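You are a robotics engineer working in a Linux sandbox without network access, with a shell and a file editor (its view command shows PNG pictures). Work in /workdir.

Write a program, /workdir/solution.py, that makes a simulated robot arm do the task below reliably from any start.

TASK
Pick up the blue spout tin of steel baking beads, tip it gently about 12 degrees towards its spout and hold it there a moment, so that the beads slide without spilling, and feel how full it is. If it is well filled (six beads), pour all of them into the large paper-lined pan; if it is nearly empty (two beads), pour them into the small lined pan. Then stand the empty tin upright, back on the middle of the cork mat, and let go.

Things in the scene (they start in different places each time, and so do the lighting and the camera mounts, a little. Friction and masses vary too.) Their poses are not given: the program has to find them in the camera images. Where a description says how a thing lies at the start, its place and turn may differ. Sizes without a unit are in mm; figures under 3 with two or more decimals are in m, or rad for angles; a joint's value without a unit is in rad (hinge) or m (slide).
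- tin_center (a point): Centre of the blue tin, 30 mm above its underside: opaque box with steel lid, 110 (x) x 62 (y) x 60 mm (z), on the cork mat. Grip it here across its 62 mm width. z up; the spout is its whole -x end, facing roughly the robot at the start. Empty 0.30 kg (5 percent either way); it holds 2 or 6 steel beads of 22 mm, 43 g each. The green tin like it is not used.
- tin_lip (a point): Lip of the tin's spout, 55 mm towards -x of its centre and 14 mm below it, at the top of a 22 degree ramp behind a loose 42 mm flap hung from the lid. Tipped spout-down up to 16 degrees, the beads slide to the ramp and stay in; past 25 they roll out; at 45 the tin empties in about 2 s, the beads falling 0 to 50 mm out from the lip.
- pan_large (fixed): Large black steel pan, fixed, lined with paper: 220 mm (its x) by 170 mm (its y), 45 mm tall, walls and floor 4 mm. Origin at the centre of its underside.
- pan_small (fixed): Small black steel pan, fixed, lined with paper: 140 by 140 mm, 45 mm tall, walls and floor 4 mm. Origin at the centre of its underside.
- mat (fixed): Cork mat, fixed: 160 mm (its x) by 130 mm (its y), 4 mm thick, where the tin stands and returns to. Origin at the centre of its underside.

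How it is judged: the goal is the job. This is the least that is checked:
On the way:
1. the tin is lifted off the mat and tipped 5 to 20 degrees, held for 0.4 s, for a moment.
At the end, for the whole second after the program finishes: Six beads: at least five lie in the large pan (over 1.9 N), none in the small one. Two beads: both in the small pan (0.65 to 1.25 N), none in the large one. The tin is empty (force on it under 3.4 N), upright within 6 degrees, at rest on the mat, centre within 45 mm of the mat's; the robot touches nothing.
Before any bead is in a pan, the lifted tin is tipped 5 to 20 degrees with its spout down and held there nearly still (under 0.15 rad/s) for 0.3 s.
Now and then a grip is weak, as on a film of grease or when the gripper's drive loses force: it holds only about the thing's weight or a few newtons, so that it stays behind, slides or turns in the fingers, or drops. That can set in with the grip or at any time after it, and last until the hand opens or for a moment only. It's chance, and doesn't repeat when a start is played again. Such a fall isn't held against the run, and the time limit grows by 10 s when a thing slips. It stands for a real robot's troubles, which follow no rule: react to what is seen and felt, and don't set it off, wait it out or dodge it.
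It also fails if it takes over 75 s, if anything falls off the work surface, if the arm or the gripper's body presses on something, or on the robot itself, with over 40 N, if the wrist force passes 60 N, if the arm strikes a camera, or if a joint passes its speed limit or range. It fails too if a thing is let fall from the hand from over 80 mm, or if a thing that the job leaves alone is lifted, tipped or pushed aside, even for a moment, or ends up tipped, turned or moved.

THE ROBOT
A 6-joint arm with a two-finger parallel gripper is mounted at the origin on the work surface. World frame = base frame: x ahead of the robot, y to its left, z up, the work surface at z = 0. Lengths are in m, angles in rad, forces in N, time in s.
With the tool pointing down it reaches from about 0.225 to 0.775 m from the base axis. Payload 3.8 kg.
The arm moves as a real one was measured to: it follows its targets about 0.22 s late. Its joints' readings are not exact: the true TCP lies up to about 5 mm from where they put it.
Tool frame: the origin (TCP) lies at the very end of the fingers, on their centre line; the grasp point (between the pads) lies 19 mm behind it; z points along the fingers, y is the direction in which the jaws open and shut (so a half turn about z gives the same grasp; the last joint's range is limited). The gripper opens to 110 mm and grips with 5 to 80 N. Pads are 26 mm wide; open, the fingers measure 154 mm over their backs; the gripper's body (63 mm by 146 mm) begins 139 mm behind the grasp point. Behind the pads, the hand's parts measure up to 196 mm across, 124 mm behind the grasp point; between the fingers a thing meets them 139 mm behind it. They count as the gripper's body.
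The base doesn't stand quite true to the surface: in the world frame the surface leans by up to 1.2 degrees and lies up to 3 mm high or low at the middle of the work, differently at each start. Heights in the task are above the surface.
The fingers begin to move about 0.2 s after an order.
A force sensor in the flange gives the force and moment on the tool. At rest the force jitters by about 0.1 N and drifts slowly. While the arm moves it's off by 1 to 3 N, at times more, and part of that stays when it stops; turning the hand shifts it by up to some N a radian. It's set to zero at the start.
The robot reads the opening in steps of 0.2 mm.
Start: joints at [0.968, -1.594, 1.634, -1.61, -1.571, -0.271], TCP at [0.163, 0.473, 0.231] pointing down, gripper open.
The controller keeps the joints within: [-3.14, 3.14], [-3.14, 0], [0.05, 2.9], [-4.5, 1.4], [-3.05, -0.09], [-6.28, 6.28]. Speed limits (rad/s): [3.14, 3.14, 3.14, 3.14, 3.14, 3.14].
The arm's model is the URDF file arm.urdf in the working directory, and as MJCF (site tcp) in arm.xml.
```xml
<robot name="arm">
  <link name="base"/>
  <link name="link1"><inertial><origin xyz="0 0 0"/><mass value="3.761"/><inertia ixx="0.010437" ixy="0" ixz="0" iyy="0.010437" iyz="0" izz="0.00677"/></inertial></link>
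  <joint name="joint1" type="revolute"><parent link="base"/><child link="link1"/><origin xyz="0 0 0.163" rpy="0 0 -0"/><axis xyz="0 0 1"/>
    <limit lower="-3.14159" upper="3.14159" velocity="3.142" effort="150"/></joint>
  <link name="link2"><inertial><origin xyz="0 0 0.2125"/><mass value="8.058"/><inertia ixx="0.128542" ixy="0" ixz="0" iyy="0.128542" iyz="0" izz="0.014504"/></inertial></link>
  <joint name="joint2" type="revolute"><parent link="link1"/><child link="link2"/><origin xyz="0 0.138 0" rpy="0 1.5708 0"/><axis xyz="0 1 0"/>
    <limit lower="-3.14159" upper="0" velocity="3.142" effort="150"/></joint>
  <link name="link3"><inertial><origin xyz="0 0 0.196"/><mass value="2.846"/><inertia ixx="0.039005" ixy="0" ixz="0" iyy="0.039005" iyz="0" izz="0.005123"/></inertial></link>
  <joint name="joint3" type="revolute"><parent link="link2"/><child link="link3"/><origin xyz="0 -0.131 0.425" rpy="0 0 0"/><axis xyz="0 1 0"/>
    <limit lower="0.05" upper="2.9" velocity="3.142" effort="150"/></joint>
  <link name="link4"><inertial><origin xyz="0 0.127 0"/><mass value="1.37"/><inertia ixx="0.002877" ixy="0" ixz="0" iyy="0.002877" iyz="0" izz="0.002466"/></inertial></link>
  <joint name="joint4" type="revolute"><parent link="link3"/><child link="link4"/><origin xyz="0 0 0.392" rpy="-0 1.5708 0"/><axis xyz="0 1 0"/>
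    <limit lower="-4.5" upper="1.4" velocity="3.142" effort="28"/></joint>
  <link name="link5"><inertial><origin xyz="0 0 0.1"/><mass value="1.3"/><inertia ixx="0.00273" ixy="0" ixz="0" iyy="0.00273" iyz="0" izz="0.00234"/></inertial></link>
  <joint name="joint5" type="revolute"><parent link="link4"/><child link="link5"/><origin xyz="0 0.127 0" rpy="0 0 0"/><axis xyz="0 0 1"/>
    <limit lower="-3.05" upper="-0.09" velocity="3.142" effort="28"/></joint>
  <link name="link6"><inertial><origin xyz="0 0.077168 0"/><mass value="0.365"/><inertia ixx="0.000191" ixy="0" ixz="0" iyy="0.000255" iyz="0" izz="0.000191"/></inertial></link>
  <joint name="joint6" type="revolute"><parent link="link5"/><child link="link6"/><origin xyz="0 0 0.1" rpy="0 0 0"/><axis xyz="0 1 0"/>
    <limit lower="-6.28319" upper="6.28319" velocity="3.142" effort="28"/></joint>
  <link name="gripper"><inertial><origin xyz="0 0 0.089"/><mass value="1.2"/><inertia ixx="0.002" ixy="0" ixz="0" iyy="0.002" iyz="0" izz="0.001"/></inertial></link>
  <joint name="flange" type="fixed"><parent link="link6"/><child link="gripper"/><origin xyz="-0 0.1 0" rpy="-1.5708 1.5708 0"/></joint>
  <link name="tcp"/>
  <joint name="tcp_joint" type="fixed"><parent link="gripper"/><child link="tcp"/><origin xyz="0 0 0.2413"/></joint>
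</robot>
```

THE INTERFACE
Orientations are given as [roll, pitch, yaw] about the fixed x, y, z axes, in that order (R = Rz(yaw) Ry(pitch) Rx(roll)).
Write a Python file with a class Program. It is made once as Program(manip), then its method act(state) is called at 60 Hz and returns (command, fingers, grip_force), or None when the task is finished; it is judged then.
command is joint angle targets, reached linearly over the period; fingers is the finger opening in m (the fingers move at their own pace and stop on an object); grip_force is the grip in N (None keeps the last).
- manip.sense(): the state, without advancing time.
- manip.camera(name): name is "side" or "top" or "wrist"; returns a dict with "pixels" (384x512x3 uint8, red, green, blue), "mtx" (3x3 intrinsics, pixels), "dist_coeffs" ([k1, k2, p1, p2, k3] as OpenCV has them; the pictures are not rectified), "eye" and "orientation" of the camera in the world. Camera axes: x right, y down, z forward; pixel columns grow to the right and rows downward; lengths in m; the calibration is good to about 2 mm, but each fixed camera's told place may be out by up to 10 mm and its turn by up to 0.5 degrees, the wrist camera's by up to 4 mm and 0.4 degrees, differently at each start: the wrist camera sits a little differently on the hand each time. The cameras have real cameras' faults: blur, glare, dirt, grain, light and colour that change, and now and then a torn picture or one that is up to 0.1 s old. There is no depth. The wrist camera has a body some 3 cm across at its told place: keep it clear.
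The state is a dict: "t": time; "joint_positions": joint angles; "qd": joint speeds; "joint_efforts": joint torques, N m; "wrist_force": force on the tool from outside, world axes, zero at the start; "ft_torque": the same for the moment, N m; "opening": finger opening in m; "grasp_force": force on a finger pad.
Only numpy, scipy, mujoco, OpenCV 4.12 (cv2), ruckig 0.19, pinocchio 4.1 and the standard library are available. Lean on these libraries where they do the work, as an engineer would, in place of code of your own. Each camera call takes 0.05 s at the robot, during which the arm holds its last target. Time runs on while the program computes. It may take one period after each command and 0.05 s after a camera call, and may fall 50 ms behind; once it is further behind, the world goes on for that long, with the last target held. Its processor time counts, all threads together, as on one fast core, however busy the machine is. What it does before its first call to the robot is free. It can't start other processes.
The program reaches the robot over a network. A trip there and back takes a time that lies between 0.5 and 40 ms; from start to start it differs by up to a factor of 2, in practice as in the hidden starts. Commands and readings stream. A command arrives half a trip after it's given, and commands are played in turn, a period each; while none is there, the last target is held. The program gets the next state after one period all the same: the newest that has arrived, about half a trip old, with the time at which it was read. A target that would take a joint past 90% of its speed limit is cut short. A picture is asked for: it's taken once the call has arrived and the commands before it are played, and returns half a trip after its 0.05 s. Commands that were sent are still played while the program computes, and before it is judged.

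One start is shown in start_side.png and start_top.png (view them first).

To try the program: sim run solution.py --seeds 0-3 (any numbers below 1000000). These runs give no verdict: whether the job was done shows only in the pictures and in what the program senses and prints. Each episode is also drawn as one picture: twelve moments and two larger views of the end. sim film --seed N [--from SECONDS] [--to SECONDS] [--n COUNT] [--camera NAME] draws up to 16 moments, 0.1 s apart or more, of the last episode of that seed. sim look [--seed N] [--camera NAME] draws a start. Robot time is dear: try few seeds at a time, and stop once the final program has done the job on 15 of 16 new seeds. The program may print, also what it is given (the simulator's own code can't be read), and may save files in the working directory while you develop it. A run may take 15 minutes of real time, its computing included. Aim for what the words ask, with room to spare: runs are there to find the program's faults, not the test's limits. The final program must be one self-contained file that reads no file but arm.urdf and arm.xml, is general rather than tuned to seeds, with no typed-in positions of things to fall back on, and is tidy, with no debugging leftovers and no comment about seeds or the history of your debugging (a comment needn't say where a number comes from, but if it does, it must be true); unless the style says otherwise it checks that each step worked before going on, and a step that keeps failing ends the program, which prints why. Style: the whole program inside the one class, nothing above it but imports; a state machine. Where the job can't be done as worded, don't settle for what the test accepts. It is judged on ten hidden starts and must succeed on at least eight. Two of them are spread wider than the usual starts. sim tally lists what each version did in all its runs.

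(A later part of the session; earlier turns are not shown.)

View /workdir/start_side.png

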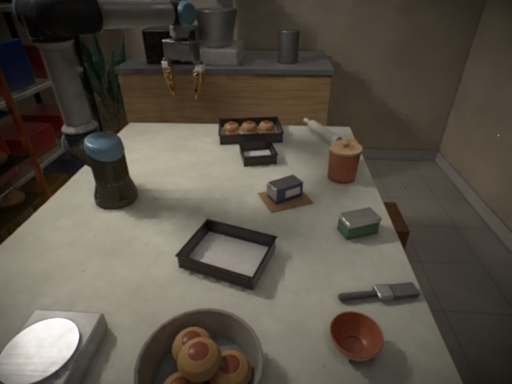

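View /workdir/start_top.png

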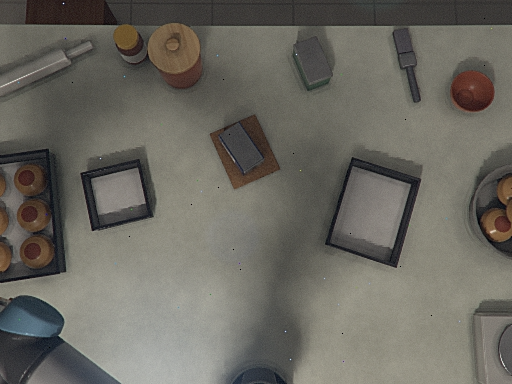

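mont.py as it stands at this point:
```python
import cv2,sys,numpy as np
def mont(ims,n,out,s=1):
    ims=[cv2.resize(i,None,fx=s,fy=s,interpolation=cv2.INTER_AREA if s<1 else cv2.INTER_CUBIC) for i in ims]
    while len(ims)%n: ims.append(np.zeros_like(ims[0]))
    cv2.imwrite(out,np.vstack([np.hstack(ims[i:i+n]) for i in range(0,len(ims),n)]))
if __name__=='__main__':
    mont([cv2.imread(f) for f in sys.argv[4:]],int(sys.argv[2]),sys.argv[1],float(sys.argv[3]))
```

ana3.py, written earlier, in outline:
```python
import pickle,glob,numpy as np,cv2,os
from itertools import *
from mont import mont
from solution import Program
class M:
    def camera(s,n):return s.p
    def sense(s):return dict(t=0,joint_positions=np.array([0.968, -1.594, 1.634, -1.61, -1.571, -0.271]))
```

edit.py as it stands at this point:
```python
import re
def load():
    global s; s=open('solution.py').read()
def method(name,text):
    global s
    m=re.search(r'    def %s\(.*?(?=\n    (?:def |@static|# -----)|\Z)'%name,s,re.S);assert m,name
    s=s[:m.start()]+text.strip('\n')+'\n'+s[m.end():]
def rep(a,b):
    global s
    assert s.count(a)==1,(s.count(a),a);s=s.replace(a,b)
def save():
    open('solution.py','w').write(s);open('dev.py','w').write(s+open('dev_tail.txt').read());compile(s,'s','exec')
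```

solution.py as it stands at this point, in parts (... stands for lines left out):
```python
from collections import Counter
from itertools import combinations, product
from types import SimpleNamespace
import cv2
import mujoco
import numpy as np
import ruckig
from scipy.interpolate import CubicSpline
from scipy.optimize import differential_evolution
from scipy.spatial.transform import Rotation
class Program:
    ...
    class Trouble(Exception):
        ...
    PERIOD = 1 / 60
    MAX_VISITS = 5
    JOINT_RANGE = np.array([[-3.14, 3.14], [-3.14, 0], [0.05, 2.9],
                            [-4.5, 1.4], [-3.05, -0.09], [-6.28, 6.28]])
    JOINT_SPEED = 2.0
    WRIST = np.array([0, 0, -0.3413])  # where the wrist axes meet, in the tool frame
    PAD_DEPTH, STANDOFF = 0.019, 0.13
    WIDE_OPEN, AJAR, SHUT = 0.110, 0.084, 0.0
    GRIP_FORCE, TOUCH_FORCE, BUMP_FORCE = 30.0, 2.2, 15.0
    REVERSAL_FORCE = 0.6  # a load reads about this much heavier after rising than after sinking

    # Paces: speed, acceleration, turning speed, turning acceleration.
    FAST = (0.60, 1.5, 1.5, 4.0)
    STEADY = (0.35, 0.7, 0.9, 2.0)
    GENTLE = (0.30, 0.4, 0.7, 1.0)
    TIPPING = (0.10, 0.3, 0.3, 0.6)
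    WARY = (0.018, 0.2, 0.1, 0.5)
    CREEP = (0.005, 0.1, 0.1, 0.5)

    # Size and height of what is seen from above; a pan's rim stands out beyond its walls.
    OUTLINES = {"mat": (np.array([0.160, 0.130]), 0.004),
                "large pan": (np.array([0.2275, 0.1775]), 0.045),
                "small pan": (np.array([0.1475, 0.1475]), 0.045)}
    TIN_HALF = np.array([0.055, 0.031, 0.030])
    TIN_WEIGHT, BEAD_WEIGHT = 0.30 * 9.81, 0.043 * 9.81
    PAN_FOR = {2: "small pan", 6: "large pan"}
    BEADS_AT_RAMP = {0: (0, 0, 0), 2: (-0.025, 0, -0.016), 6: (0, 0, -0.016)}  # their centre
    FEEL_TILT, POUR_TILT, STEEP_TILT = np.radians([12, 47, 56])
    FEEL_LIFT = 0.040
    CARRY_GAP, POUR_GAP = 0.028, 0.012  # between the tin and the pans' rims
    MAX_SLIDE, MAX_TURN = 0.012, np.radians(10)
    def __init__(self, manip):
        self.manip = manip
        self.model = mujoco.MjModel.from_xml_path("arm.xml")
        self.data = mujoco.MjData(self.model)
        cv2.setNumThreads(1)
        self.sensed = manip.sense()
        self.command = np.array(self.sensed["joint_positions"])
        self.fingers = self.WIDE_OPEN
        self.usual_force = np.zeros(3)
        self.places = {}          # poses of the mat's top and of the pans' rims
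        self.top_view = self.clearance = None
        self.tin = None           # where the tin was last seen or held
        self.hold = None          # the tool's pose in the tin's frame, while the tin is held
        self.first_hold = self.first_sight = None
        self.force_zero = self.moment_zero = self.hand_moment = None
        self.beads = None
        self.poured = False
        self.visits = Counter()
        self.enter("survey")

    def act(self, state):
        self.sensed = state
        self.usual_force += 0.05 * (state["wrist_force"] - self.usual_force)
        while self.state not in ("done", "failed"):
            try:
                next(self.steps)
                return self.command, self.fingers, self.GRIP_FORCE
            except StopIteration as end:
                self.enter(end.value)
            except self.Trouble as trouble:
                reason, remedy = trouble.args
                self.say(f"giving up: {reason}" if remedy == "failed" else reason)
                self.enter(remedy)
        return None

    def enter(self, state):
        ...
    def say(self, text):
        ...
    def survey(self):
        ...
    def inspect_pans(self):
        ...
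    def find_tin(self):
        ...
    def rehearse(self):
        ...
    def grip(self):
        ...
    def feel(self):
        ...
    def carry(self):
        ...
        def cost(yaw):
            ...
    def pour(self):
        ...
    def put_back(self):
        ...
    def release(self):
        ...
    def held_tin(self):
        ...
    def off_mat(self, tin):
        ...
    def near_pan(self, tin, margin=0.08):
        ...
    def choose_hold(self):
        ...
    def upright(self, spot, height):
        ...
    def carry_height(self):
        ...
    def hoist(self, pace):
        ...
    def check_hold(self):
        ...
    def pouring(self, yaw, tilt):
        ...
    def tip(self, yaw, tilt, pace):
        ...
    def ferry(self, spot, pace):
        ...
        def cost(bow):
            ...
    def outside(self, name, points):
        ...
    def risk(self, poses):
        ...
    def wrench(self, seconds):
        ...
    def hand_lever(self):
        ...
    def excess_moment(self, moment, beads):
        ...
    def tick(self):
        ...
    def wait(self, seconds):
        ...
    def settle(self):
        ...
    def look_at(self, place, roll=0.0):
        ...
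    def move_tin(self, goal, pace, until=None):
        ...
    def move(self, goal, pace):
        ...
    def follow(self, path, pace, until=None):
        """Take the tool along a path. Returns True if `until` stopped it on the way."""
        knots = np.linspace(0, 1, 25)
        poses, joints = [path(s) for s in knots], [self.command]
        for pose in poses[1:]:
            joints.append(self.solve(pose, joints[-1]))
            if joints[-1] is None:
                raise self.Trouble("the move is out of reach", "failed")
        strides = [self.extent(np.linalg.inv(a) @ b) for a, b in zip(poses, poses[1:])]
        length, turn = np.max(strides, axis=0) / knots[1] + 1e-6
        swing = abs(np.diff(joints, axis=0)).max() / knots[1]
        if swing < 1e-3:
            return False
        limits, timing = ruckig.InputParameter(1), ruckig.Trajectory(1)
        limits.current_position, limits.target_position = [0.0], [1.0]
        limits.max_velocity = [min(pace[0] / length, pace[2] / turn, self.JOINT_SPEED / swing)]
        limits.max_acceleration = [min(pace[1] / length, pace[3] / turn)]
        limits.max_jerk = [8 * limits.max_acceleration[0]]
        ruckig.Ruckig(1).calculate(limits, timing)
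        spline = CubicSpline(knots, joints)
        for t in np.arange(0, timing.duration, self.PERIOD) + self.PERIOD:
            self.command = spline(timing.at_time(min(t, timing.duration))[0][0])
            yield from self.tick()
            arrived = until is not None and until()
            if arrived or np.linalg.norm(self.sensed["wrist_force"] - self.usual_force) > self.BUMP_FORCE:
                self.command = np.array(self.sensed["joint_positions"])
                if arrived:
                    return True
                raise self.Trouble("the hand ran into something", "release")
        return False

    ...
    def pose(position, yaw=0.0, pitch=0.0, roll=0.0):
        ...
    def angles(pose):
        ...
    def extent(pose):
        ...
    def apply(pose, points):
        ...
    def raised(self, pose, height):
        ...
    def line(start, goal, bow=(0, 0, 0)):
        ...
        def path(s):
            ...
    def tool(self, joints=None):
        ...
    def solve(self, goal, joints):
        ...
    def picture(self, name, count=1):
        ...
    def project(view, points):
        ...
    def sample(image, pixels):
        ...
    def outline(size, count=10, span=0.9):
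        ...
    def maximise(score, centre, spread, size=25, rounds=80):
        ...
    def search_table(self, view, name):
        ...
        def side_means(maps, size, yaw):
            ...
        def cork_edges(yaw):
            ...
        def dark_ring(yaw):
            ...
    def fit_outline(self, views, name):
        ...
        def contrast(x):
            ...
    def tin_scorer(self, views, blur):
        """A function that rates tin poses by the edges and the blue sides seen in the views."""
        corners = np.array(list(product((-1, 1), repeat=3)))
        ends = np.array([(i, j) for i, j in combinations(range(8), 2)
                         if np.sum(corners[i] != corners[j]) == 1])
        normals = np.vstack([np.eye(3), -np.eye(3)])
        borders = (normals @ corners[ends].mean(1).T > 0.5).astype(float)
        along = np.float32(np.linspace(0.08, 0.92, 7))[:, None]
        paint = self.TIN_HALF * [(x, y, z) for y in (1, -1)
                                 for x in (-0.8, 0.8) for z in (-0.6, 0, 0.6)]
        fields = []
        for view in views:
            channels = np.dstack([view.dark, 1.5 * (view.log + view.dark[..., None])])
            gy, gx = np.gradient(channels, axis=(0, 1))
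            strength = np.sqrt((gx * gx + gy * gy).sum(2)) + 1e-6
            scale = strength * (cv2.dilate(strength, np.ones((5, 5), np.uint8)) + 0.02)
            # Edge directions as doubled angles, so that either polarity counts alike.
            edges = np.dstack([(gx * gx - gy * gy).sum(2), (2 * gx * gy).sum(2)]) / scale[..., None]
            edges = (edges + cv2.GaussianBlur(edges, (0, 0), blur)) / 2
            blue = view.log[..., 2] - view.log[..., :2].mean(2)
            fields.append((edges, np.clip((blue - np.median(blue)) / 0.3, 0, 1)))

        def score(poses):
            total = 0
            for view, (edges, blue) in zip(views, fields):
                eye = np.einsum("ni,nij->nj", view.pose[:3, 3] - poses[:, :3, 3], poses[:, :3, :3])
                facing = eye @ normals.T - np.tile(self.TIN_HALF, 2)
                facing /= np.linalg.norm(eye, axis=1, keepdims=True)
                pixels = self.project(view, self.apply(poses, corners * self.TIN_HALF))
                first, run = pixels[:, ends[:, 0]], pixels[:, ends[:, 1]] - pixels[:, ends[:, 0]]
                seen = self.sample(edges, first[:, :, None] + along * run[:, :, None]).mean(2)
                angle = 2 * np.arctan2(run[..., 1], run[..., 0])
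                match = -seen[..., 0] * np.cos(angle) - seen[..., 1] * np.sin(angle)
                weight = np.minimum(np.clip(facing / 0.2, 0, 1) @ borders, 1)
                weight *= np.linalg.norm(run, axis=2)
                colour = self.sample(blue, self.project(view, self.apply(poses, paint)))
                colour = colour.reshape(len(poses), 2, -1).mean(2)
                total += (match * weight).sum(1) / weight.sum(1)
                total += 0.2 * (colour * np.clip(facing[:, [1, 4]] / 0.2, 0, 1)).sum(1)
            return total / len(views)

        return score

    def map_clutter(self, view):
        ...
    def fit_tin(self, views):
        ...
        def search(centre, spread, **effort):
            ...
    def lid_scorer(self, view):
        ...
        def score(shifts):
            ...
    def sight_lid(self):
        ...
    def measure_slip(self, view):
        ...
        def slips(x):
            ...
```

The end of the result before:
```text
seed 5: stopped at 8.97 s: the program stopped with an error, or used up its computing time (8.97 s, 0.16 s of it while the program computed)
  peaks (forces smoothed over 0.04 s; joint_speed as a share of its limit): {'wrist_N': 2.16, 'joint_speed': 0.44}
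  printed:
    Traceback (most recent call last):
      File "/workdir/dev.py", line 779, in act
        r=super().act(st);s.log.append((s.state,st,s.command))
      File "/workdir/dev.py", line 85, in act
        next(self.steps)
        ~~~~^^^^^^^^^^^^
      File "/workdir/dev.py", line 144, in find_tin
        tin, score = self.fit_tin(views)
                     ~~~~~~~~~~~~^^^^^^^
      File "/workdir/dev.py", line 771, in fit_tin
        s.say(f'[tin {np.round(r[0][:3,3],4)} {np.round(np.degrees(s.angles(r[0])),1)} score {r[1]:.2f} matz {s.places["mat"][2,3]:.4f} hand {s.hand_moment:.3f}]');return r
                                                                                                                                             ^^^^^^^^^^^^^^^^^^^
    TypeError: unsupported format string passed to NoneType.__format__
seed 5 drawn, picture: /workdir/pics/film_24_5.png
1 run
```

```bash
cd /workdir; python3 - <<'E'
s=open('dev_tail.txt').read()
s=s.replace('{s.hand_moment:.3f}','{s.hand_moment or 0:.3f}')
s=s.replace("s.t0=s.sensed['t'];super().enter(st)","""s.t0=s.sensed['t']
        if st=='done' and not s.visits['peek']: st='peek'
        super().enter(st)
    def peek(s):
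        yield from s.look_at(s.places[s.PAN_FOR[s.beads]]);return 'done'""")
s=s.replace("    def fault(s,r): return r\n","""    FAULT=None;left=None
    def fault(s,r):
        if s.FAULT and s.left is None and s.state==s.FAULT[0] and s.sensed['t']-s.t0>s.FAULT[1]: s.left=s.FAULT[2];s.say('[INJECTED FAULT]')
        if s.left: s.left-=1;return r[0],s.FAULT[3],r[2]
        return r
""")
open('dev_tail.txt','w').write(s)
E
cat solution.py dev_tail.txt > dev.py
cat > inj.sh <<'E'
# seed state delay ticks opening
(cat dev.py; echo "Program.FAULT=('$2',$3,$4,$5)") > fault_$1.py; sim run fault_$1.py --seeds $1; rm fault_$1.py
E
sim run dev.py --seeds 5 && bash inj.sh 4 pour 3.5 20 0.066
```

```text
seed 5: ran (55.95 s, 0.85 s of it while the program computed)
  peaks (forces smoothed over 0.04 s; joint_speed as a share of its limit): {'wrist_N': 6.04, 'joint_speed': 0.51}
  printed:
      8.8 s find_tin: [tin [0.4542 0.2893 0.0363] [-13.8   0.    0. ] score 0.52 matz 0.0063 hand 0.000]
     21.8 s feel: feels like 6.4 beads (5.1 by weight, 5.9 by the moment, 8.1 by its change)
     37.0 s pour: poured into the large pan; feels like 0.8 beads left
     46.5 s put_back: [release at 1.0 mm]
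     52.4 s find_tin: [tin [0.4394 0.2841 0.0363] [-11.1   0.    0. ] score 0.54 matz 0.0063 hand 3.054]
     52.4 s find_tin: the tin stands 1 mm from the middle of the mat
    slips -0/-1/-0 -1/-1/0 -0/-1/-1 -1/-1/1 -1/1/-1 0/-1/-0 -0/-2/-1 -0/-2/-1 -0/-2/-1 1/-2/-2 0/-2/-2 0/-2/-2 -2/2/2 -0/-2/0
    saved r_0.44_0.29
seed 5 drawn, picture: /workdir/pics/film_25_5.png
1 run
seed 4: ran (35.78 s, 1.27 s of it while the program computed)
  peaks (forces smoothed over 0.04 s; joint_speed as a share of its limit): {'wrist_N': 4.18, 'joint_speed': 0.46}
  printed:
      8.3 s find_tin: [tin [0.5476 0.0273 0.0318] [18.5  0.   0. ] score 0.59 matz 0.0018 hand 0.000]
     21.0 s feel: feels like 1.5 beads (1.3 by weight, 1.9 by the moment, 1.3 by its change)
     25.6 s pour: the tin has slid 6 mm and turned 3 degrees
     27.1 s pour: [INJECTED FAULT]
     27.4 s pour: the hand ran into something
     27.4 s pour: [release at 74.0 mm]
     33.4 s find_tin: [tin [0.4852 0.2964 0.0632] [-7.8  7.1 84.6] score 0.35 matz 0.0018 hand 2.798]
     33.4 s find_tin: giving up: the tin has fallen over and cannot be gripped upright
    slips -0/-4/1 -0/-4/2 -0/-5/1 -0/-5/0 1/-4/2 2/-6/-4 1/-6/-3
    saved r_0.54_0.02
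seed 4 drawn, picture: /workdir/pics/film_26_4.png
1 run
```

```bash
cd /workdir; sim film --seed 4 --from 26.8 --to 29 --n 12 --camera wrist
```

View /workdir/pics/film_26_4.png

```text
picture: /workdir/pics/part_0_4.png
```

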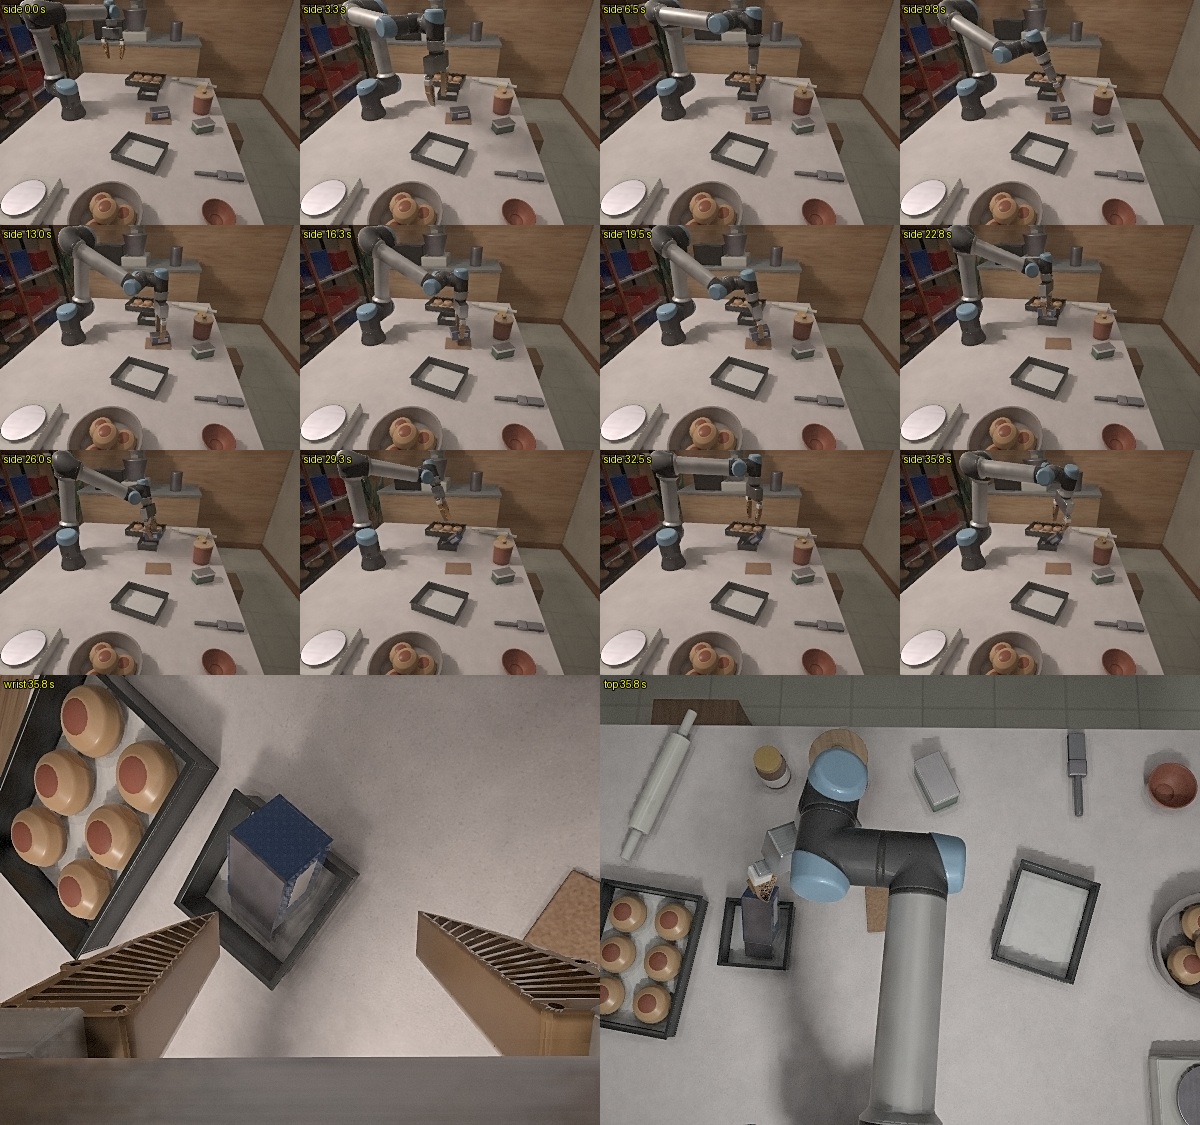

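```bash
cd /workdir; mkdir -p drops; cp data/r_0.54_0.02.pkl drops/a.pkl; cat > e2.py <<'E'
from edit import *
load()
rep('''        self.usual_force += 0.05 * (state["wrist_force"] - self.usual_force)
''','''        surprise = state["wrist_force"] - self.usual_force
        self.usual_force += 0.03 * surprise
        self.pushed = self.pushed + 1 if np.linalg.norm(surprise) > self.BUMP_FORCE else 0
''')
rep('''np.linalg.norm(self.sensed["wrist_force"] - self.usual_force) > self.BUMP_FORCE:''','self.pushed > 2:')
rep('''        self.usual_force = np.zeros(3)
''','''        self.usual_force = np.zeros(3)
        self.pushed = 0           # periods for which the force has been far from usual
''')
rep('FAST = (0.60, 1.5, 1.5, 4.0)','FAST = (0.70, 2.2, 1.6, 6.0)')
rep('TIPPING = (0.10, 0.3, 0.3, 0.6)','TIPPING = (0.15, 0.4, 0.3, 0.7)')
save()
E
python3 e2.py; rm data/r_*; bash inj.sh 6 pour 3.8 25 0.066; bash inj.sh 8 pour 0.6 25 0.066; bash inj.sh 7 carry 1.7 25 0.066; bash inj.sh 9 put_back 1.5 25 0.066; cp data/r_* drops/
```

```text
seed 6: stopped at 85.00 s: out of time (85.0 s, 2.23 s of it while the program computed)
  peaks (forces smoothed over 0.04 s; joint_speed as a share of its limit): {'wrist_N': 30.38, 'joint_speed': 0.56}
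  printed:
      8.5 s find_tin: [tin [0.4897 0.3458 0.0375] [30.7  0.   0. ] score 0.49 matz 0.0075 hand 0.000]
     15.9 s feel: the tin has slid 40 mm and turned 1 degrees
     15.9 s feel: it needs a new grip
     17.0 s put_back: the tin has dropped
     17.0 s put_back: [release at 10.0 mm]
     17.7 s release: the hand ran into something
     23.1 s find_tin: [tin [0.4906 0.3441 0.0375] [31.1  0.   0. ] score 0.53 matz 0.0075 hand 2.415]
     33.2 s feel: feels like 5.9 beads (5.5 by weight, 6.6 by the moment, 5.8 by its change)
     39.7 s pour: [INJECTED FAULT]
     40.5 s pour: the tin has dropped
     40.5 s pour: [release at 82.5 mm]
     46.3 s find_tin: [tin [ 0.6825 -0.0795  0.0372] [-3.2 -2.6 29.6] score 0.31 matz 0.0075 hand 2.415]
     46.3 s find_tin: the tin is not to be seen
     50.3 s find_tin: [tin [ 0.6976 -0.0363  0.0612] [ -4.2 -26.4   0.7] score 0.42 matz 0.0075 hand 2.415]
     72.0 s pour: poured into the large pan; feels like 0.3 beads left
     80.1 s put_back: [release at 7.9 mm]
seed 6 drawn, picture: /workdir/pics/film_27_6.png
1 run
seed 8: ran (32.66 s, 1.2 s of it while the program computed)
  peaks (forces smoothed over 0.04 s; joint_speed as a share of its limit): {'wrist_N': 4.48, 'joint_speed': 0.57}
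  printed:
      7.9 s find_tin: [tin [0.4964 0.2762 0.0334] [9.7 0.  0. ] score 0.62 matz 0.0034 hand 0.000]
     20.1 s feel: feels like 1.5 beads (0.4 by weight, 2.2 by the moment, 1.9 by its change)
     23.7 s pour: [INJECTED FAULT]
     24.5 s pour: the tin has dropped
     24.5 s pour: [release at 68.9 mm]
     30.3 s find_tin: [tin [ 0.491  -0.0529  0.0325] [ 77.1   1.  -87.9] score 0.54 matz 0.0034 hand 2.678]
     30.3 s find_tin: giving up: the tin has fallen over and cannot be gripped upright
    slips 0/-1/0 0/-1/-0 0/-1/-1 -0/-1/-0 -0/0/0
    saved r_0.51_0.27
seed 8 drawn, picture: /workdir/pics/film_28_8.png
1 run
seed 7: ran (66.36 s, 1.55 s of it while the program computed)
  peaks (forces smoothed over 0.04 s; joint_speed as a share of its limit): {'wrist_N': 6.14, 'joint_speed': 0.63}
  printed:
      7.7 s find_tin: [tin [ 0.6364 -0.2548  0.0321] [-5.9  0.   0. ] score 0.58 matz 0.0021 hand 0.000]
     20.3 s feel: feels like 5.7 beads (7.0 by weight, 4.9 by the moment, 5.1 by its change)
     22.0 s carry: [INJECTED FAULT]
     22.8 s carry: the tin has dropped
     22.8 s carry: [release at 78.8 mm]
     28.8 s find_tin: [tin [ 0.5407 -0.0578  0.0323] [48.2  0.   0. ] score 0.44 matz 0.0021 hand 2.757]
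     49.0 s pour: poured into the large pan; feels like -0.7 beads left
     57.5 s put_back: [release at 4.0 mm]
     62.9 s find_tin: [tin [ 0.6358 -0.255   0.0321] [-19.5   0.    0. ] score 0.60 matz 0.0021 hand 2.757]
     62.9 s find_tin: the tin stands 2 mm from the middle of the mat
    slips -0/-1/0 -0/-1/1 -1/-1/1 -0/-1/1 -1/-1/1 -1/-1/2 -0/-1/0 -0/-2/-0 -0/-2/-1 -0/-2/-0 -2/-1/3 -1/-2/2
    saved r_0.64_-0.25
seed 7 drawn, picture: /workdir/pics/film_29_7.png
1 run
seed 9: ran (46.8 s, 1.01 s of it while the program computed)
  peaks (forces smoothed over 0.04 s; joint_speed as a share of its limit): {'wrist_N': 4.41, 'joint_speed': 0.55}
  printed:
      7.3 s find_tin: [tin [ 0.6353 -0.2509  0.035 ] [-0.4  0.   0. ] score 0.58 matz 0.0050 hand 0.000]
     19.6 s feel: feels like 2.4 beads (2.3 by weight, 2.8 by the moment, 1.9 by its change)
     35.0 s pour: poured into the small pan; feels like 0.4 beads left
     38.2 s put_back: [INJECTED FAULT]
     38.9 s put_back: the tin has dropped
     38.9 s put_back: [release at 69.3 mm]
     44.6 s find_tin: [tin [0.3332 0.1205 0.0336] [ 83.   -3.8 -90.3] score 0.50 matz 0.0050 hand 2.544]
     44.6 s find_tin: giving up: the tin has fallen over and cannot be gripped upright
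    slips 0/-0/1 -1/-0/-1 0/-1/2 0/-1/1 0/1/2 -1/-1/-1 0/-1/2 0/-1/2 0/-0/2 0/-0/2 0/-0/2 0/-0/2 0/1/2
    saved r_0.62_-0.26
seed 9 drawn, picture: /workdir/pics/film_30_9.png
1 run
```

```bash
cd /workdir; sim film --seed 6 --from 39.5 --to 62 --n 16 --camera wrist; sim film --seed 7 --from 21.5 --to 36 --n 12 --camera wrist; python3 -c "
import cv2
from mont import mont
mont([cv2.imread('pics/'+f)[675:] for f in('film_27_6.png','film_28_8.png','film_29_7.png','film_30_9.png')],2,'m1.png',.85)"
```

View /workdir/m1.png

View /workdir/pics/part_1_6.png

```text
picture: /workdir/pics/part_1_6.png
picture: /workdir/pics/part_2_7.png
```

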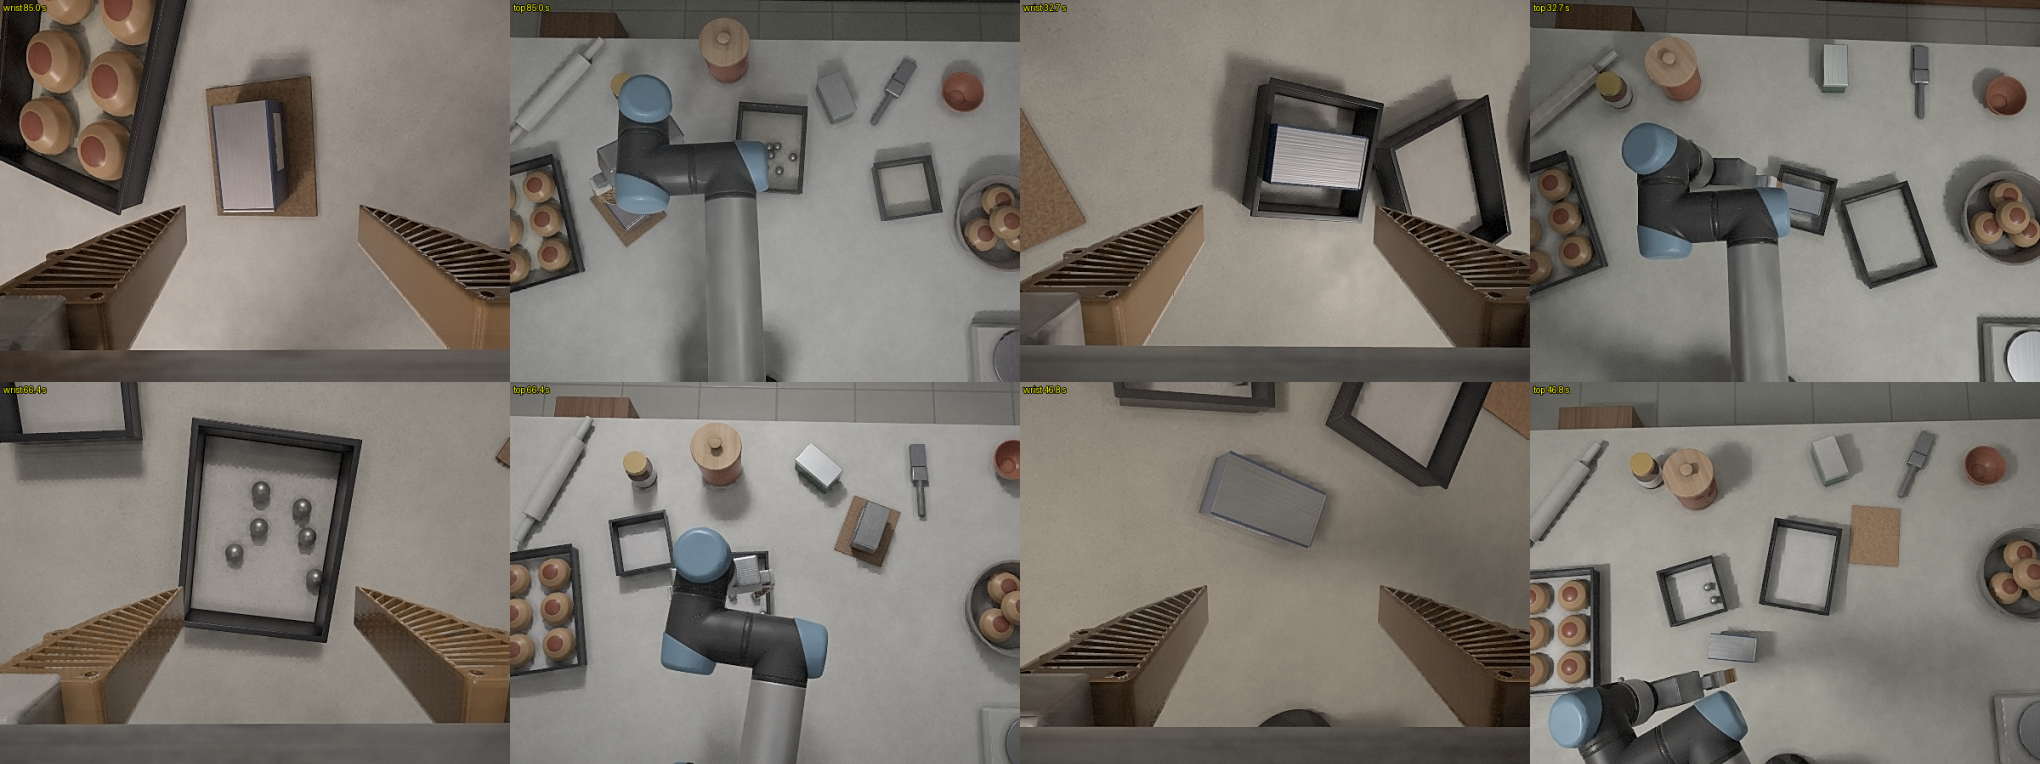

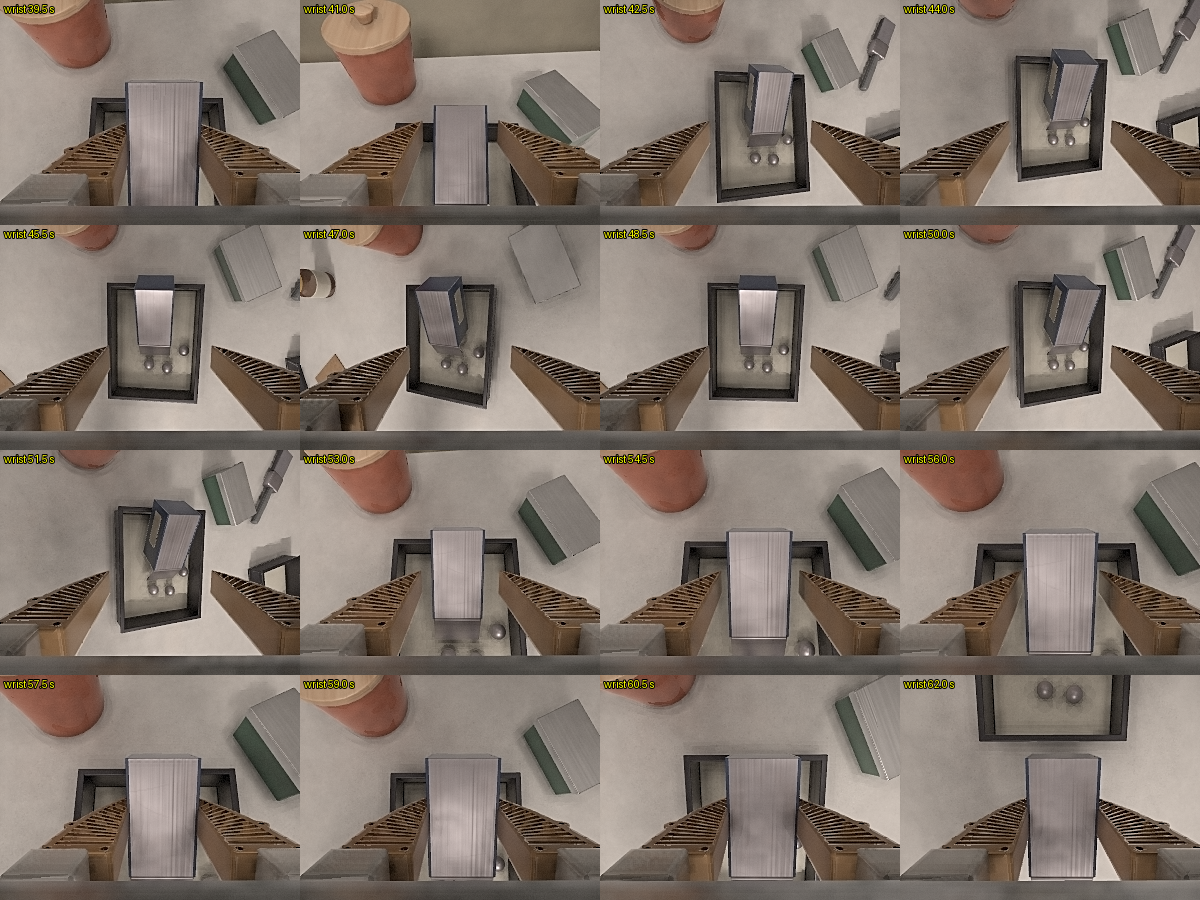

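```bash
cd /workdir; cat > e3.py <<'E'
from edit import *
load()
rep('''        paint = self.TIN_HALF * [(x, y, z) for y in (1, -1)
                                 for x in (-0.8, 0.8) for z in (-0.6, 0, 0.6)]
''','''        # Spots on the blue back, on the blue sides clear of their labels, and on the steel lid.
        spots = list(product((-0.8, 0.8), (-0.6, 0, 0.6)))
        spots = np.vstack([[(1, a, b) for a, b in spots], [(a, 1, b) for a, b in spots],
                           [(a, -1, b) for a, b in spots], [(a, b, 1) for a, b in spots]])
        faces, blueness = [0, 1, 4, 2], np.array([0.3, 0.5, 0.5, -0.1])
''')
rep('''                colour = self.sample(blue, self.project(view, self.apply(poses, paint)))
                colour = colour.reshape(len(poses), 2, -1).mean(2)
''','''                colour = self.sample(blue, self.project(view, self.apply(poses, spots * self.TIN_HALF)))
                colour = colour.reshape(len(poses), len(faces), -1).mean(2)
''')
rep('''0.2 * (colour * np.clip(facing[:, [1, 4]] / 0.2, 0, 1)).sum(1)''','''(colour * np.clip(facing[:, faces], 0, 1)) @ blueness''')
rep('''np.clip((blue - np.median(blue)) / 0.3, 0, 1)''','''np.clip((blue - np.median(blue) - 0.15) / 0.3, 0, 1)''')
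save()
E
python3 e3.py; cat > t6.py <<'E'
from ana3 import *
import time
from scipy.optimize import differential_evolution as de
ims=[]
for f in sorted(glob.glob('drops/*')):
    d=pickle.load(open(f,'rb'));e=[e for e in d['ev'] if e[0]=='tin'][1];views=e[1];s.tin=e[2];s.places=e[3]
    rate=s.tin_scorer(views,4);sc=lambda x:rate(s.pose(x[:,:3],*x[:,3:].T))
    c=np.array([*s.tin[:2,3],s.places['mat'][2,3]+.05,s.angles(s.tin)[0],0,0]);sp=np.array([.1,.1,.03,1,1.2,.8]);print(f,c)
    best=(0,None)
    for kw in (dict(popsize=60,maxiter=100,recombination=.9),dict(popsize=60,maxiter=100,recombination=.9,strategy='randtobest1bin',mutation=(.3,.7)),dict(popsize=150,maxiter=60,recombination=.9,strategy='currenttobest1bin',mutation=(.3,.7)),dict(popsize=150,maxiter=60,recombination=.9,strategy='randtobest1bin',mutation=(.2,.6))):
        t=time.time();R=[de(lambda x:-sc(x.T),np.c_[c-sp,c+sp],tol=.002,polish=False,vectorized=True,updating='deferred',rng=r,**kw) for r in range(8)]
        print(np.array([-r.fun for r in R]),'%.2fs'%((time.time()-t)/8))
        for r in R:
            if -r.fun>best[0]:best=(-r.fun,r.x)
    x=best[1];print(best);ims+=[draw(v,s.pose(x[:3],*x[3:]),2,100) for v in views]
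    b=views[0].log[...,2]-views[0].log[...,:2].mean(2);ims.append(cv2.resize(np.uint8(np.clip((b-np.median(b))/.6,0,1)*255)[:300,106:406,None].repeat(3,2),(400,400)))
mont(ims,4,'m1.png')
E
OMP_NUM_THREADS=1 python3 t6.py
```

View /workdir/m1.png

```text
drops/a.pkl [ 0.495  0.296  0.052 -0.318  0.     0.   ]
[ 0.549  0.548  0.548  0.548  0.549  0.549  0.548  0.548] 0.45s
[ 0.548  0.549  0.549  0.549  0.548  0.548  0.548  0.548] 0.31s
[ 0.549  0.549  0.549  0.549  0.549  0.549  0.549  0.549] 1.73s
[ 0.548  0.549  0.548  0.548  0.548  0.548  0.549  0.549] 0.77s
(np.float64(0.548850918416909), array([ 0.484,  0.299,  0.065, -0.137, -0.7  ,  0.007]))
drops/r_0.51_0.27.pkl [ 0.496 -0.038  0.053  1.331  0.     0.   ]
[ 0.466  0.471  0.471  0.47   0.471  0.471  0.471  0.471] 0.46s
[ 0.471  0.471  0.471  0.471  0.471  0.471  0.471  0.471] 0.32s
[ 0.471  0.471  0.471  0.471  0.471  0.471  0.471  0.471] 1.75s
[ 0.471  0.471  0.471  0.471  0.471  0.471  0.471  0.471] 0.77s
(np.float64(0.47115874963728993), array([ 0.491, -0.054,  0.039,  1.37 ,  0.095,  0.008]))
drops/r_0.62_-0.26.pkl [ 0.308  0.073  0.055  1.206  0.     0.   ]
[ 0.418  0.416  0.417  0.418  0.418  0.416  0.416  0.417] 0.45s
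[ 0.417  0.417  0.416  0.416  0.417  0.418  0.417  0.416] 0.31s
[ 0.419  0.418  0.417  0.418  0.418  0.418  0.417  0.417] 1.80s
[ 0.417  0.417  0.417  0.417  0.417  0.417  0.417  0.417] 0.82s
(np.float64(0.4185716003502729), array([ 0.336,  0.122,  0.031,  1.459,  0.011, -0.095]))
drops/r_0.64_-0.25.pkl [ 0.51  -0.025  0.052  1.074  0.     0.   ]
[ 0.413  0.414  0.413  0.246  0.413  0.414  0.414  0.414] 0.48s
[ 0.414  0.414  0.414  0.414  0.414  0.414  0.414  0.414] 0.33s
[ 0.414  0.414  0.414  0.414  0.414  0.414  0.414  0.414] 1.72s
[ 0.414  0.414  0.414  0.414  0.414  0.414  0.414  0.414] 0.78s
(np.float64(0.41440288829498034), array([ 0.541, -0.058,  0.032,  0.841,  0.013, -0.002]))
```

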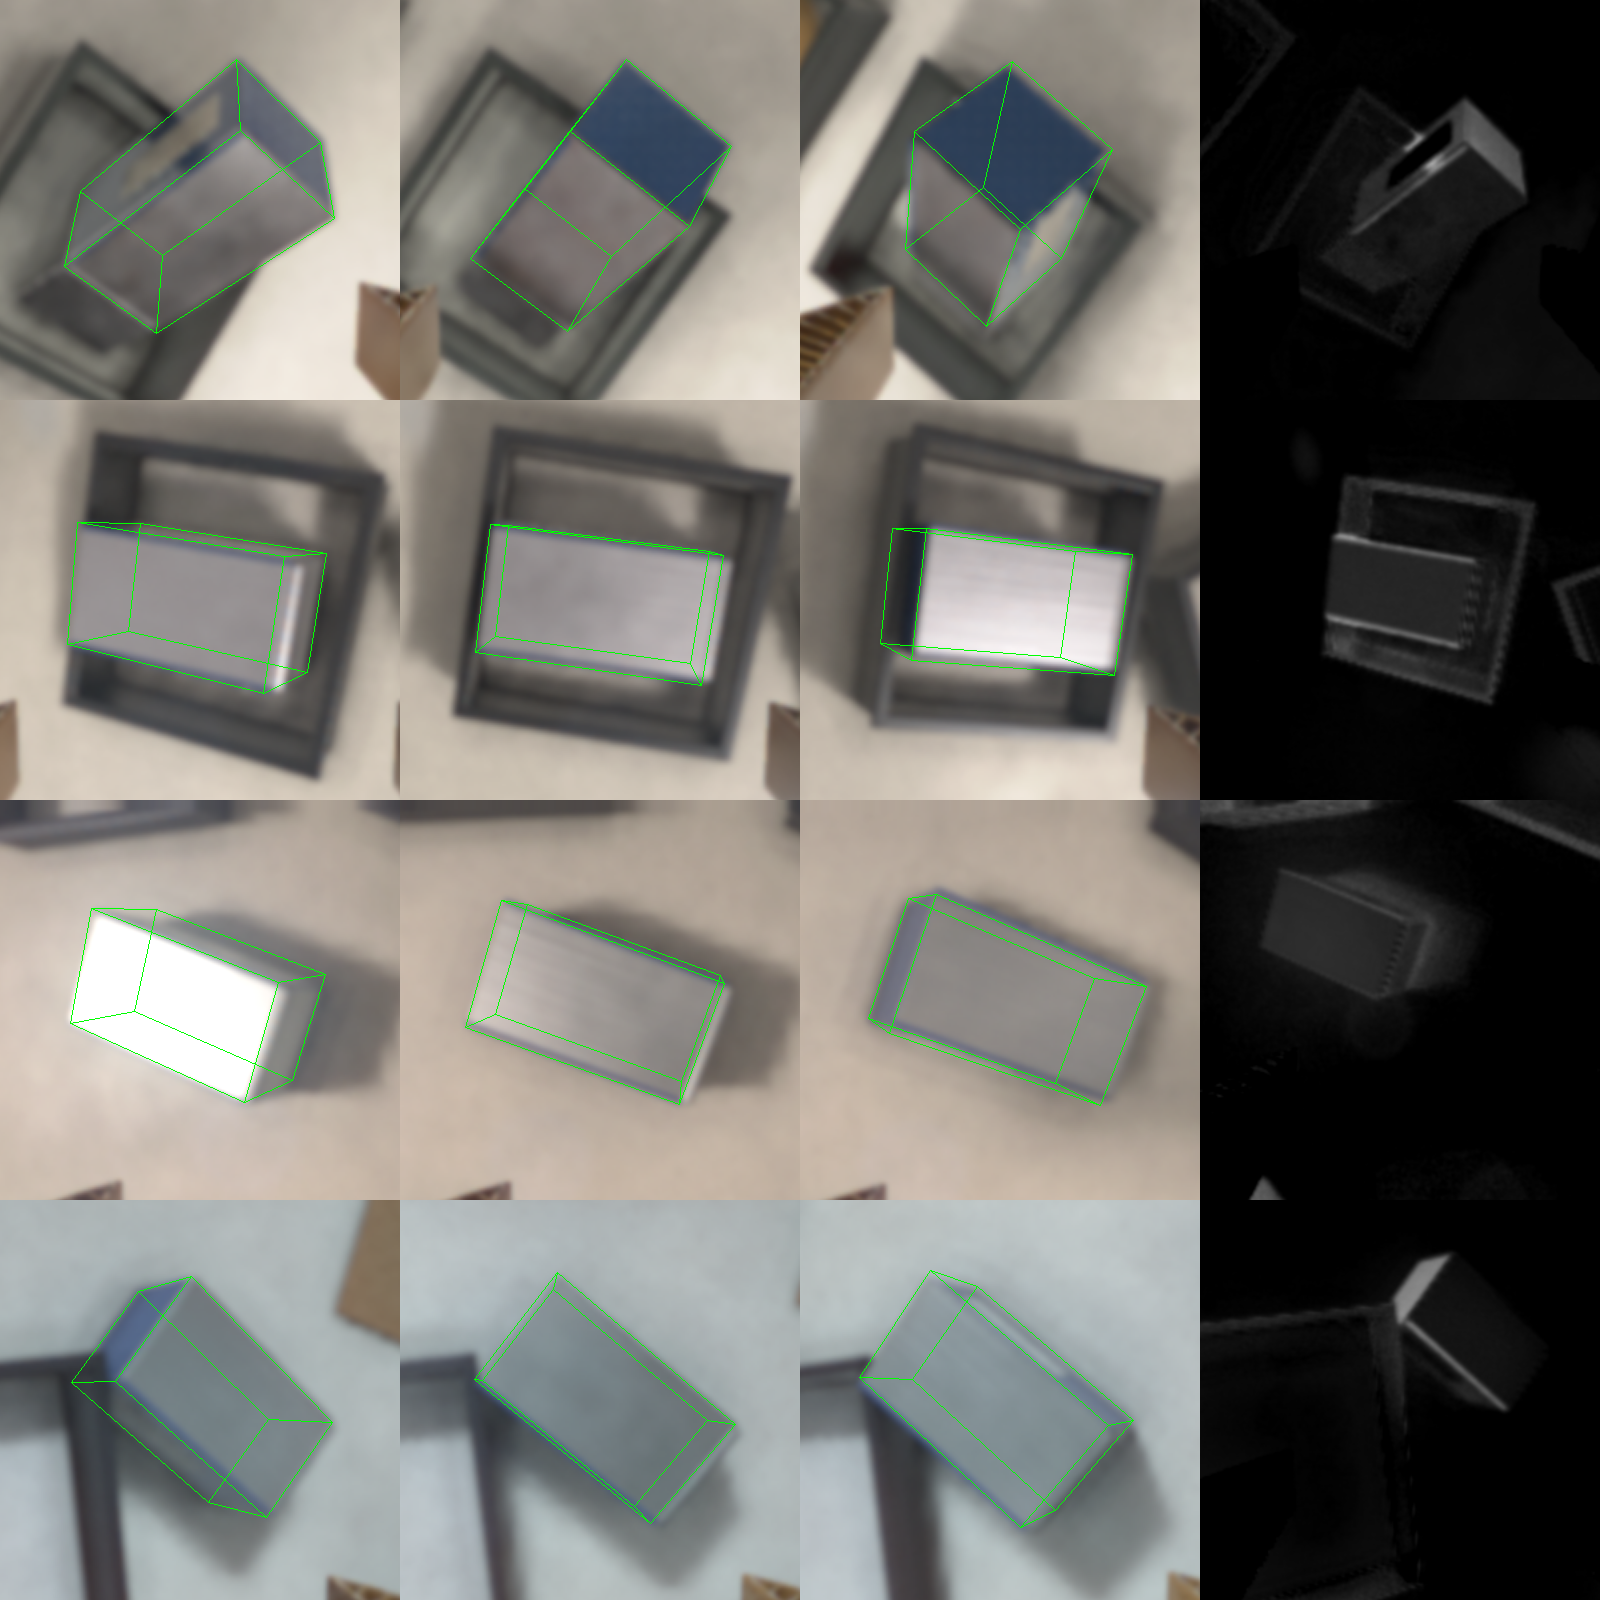

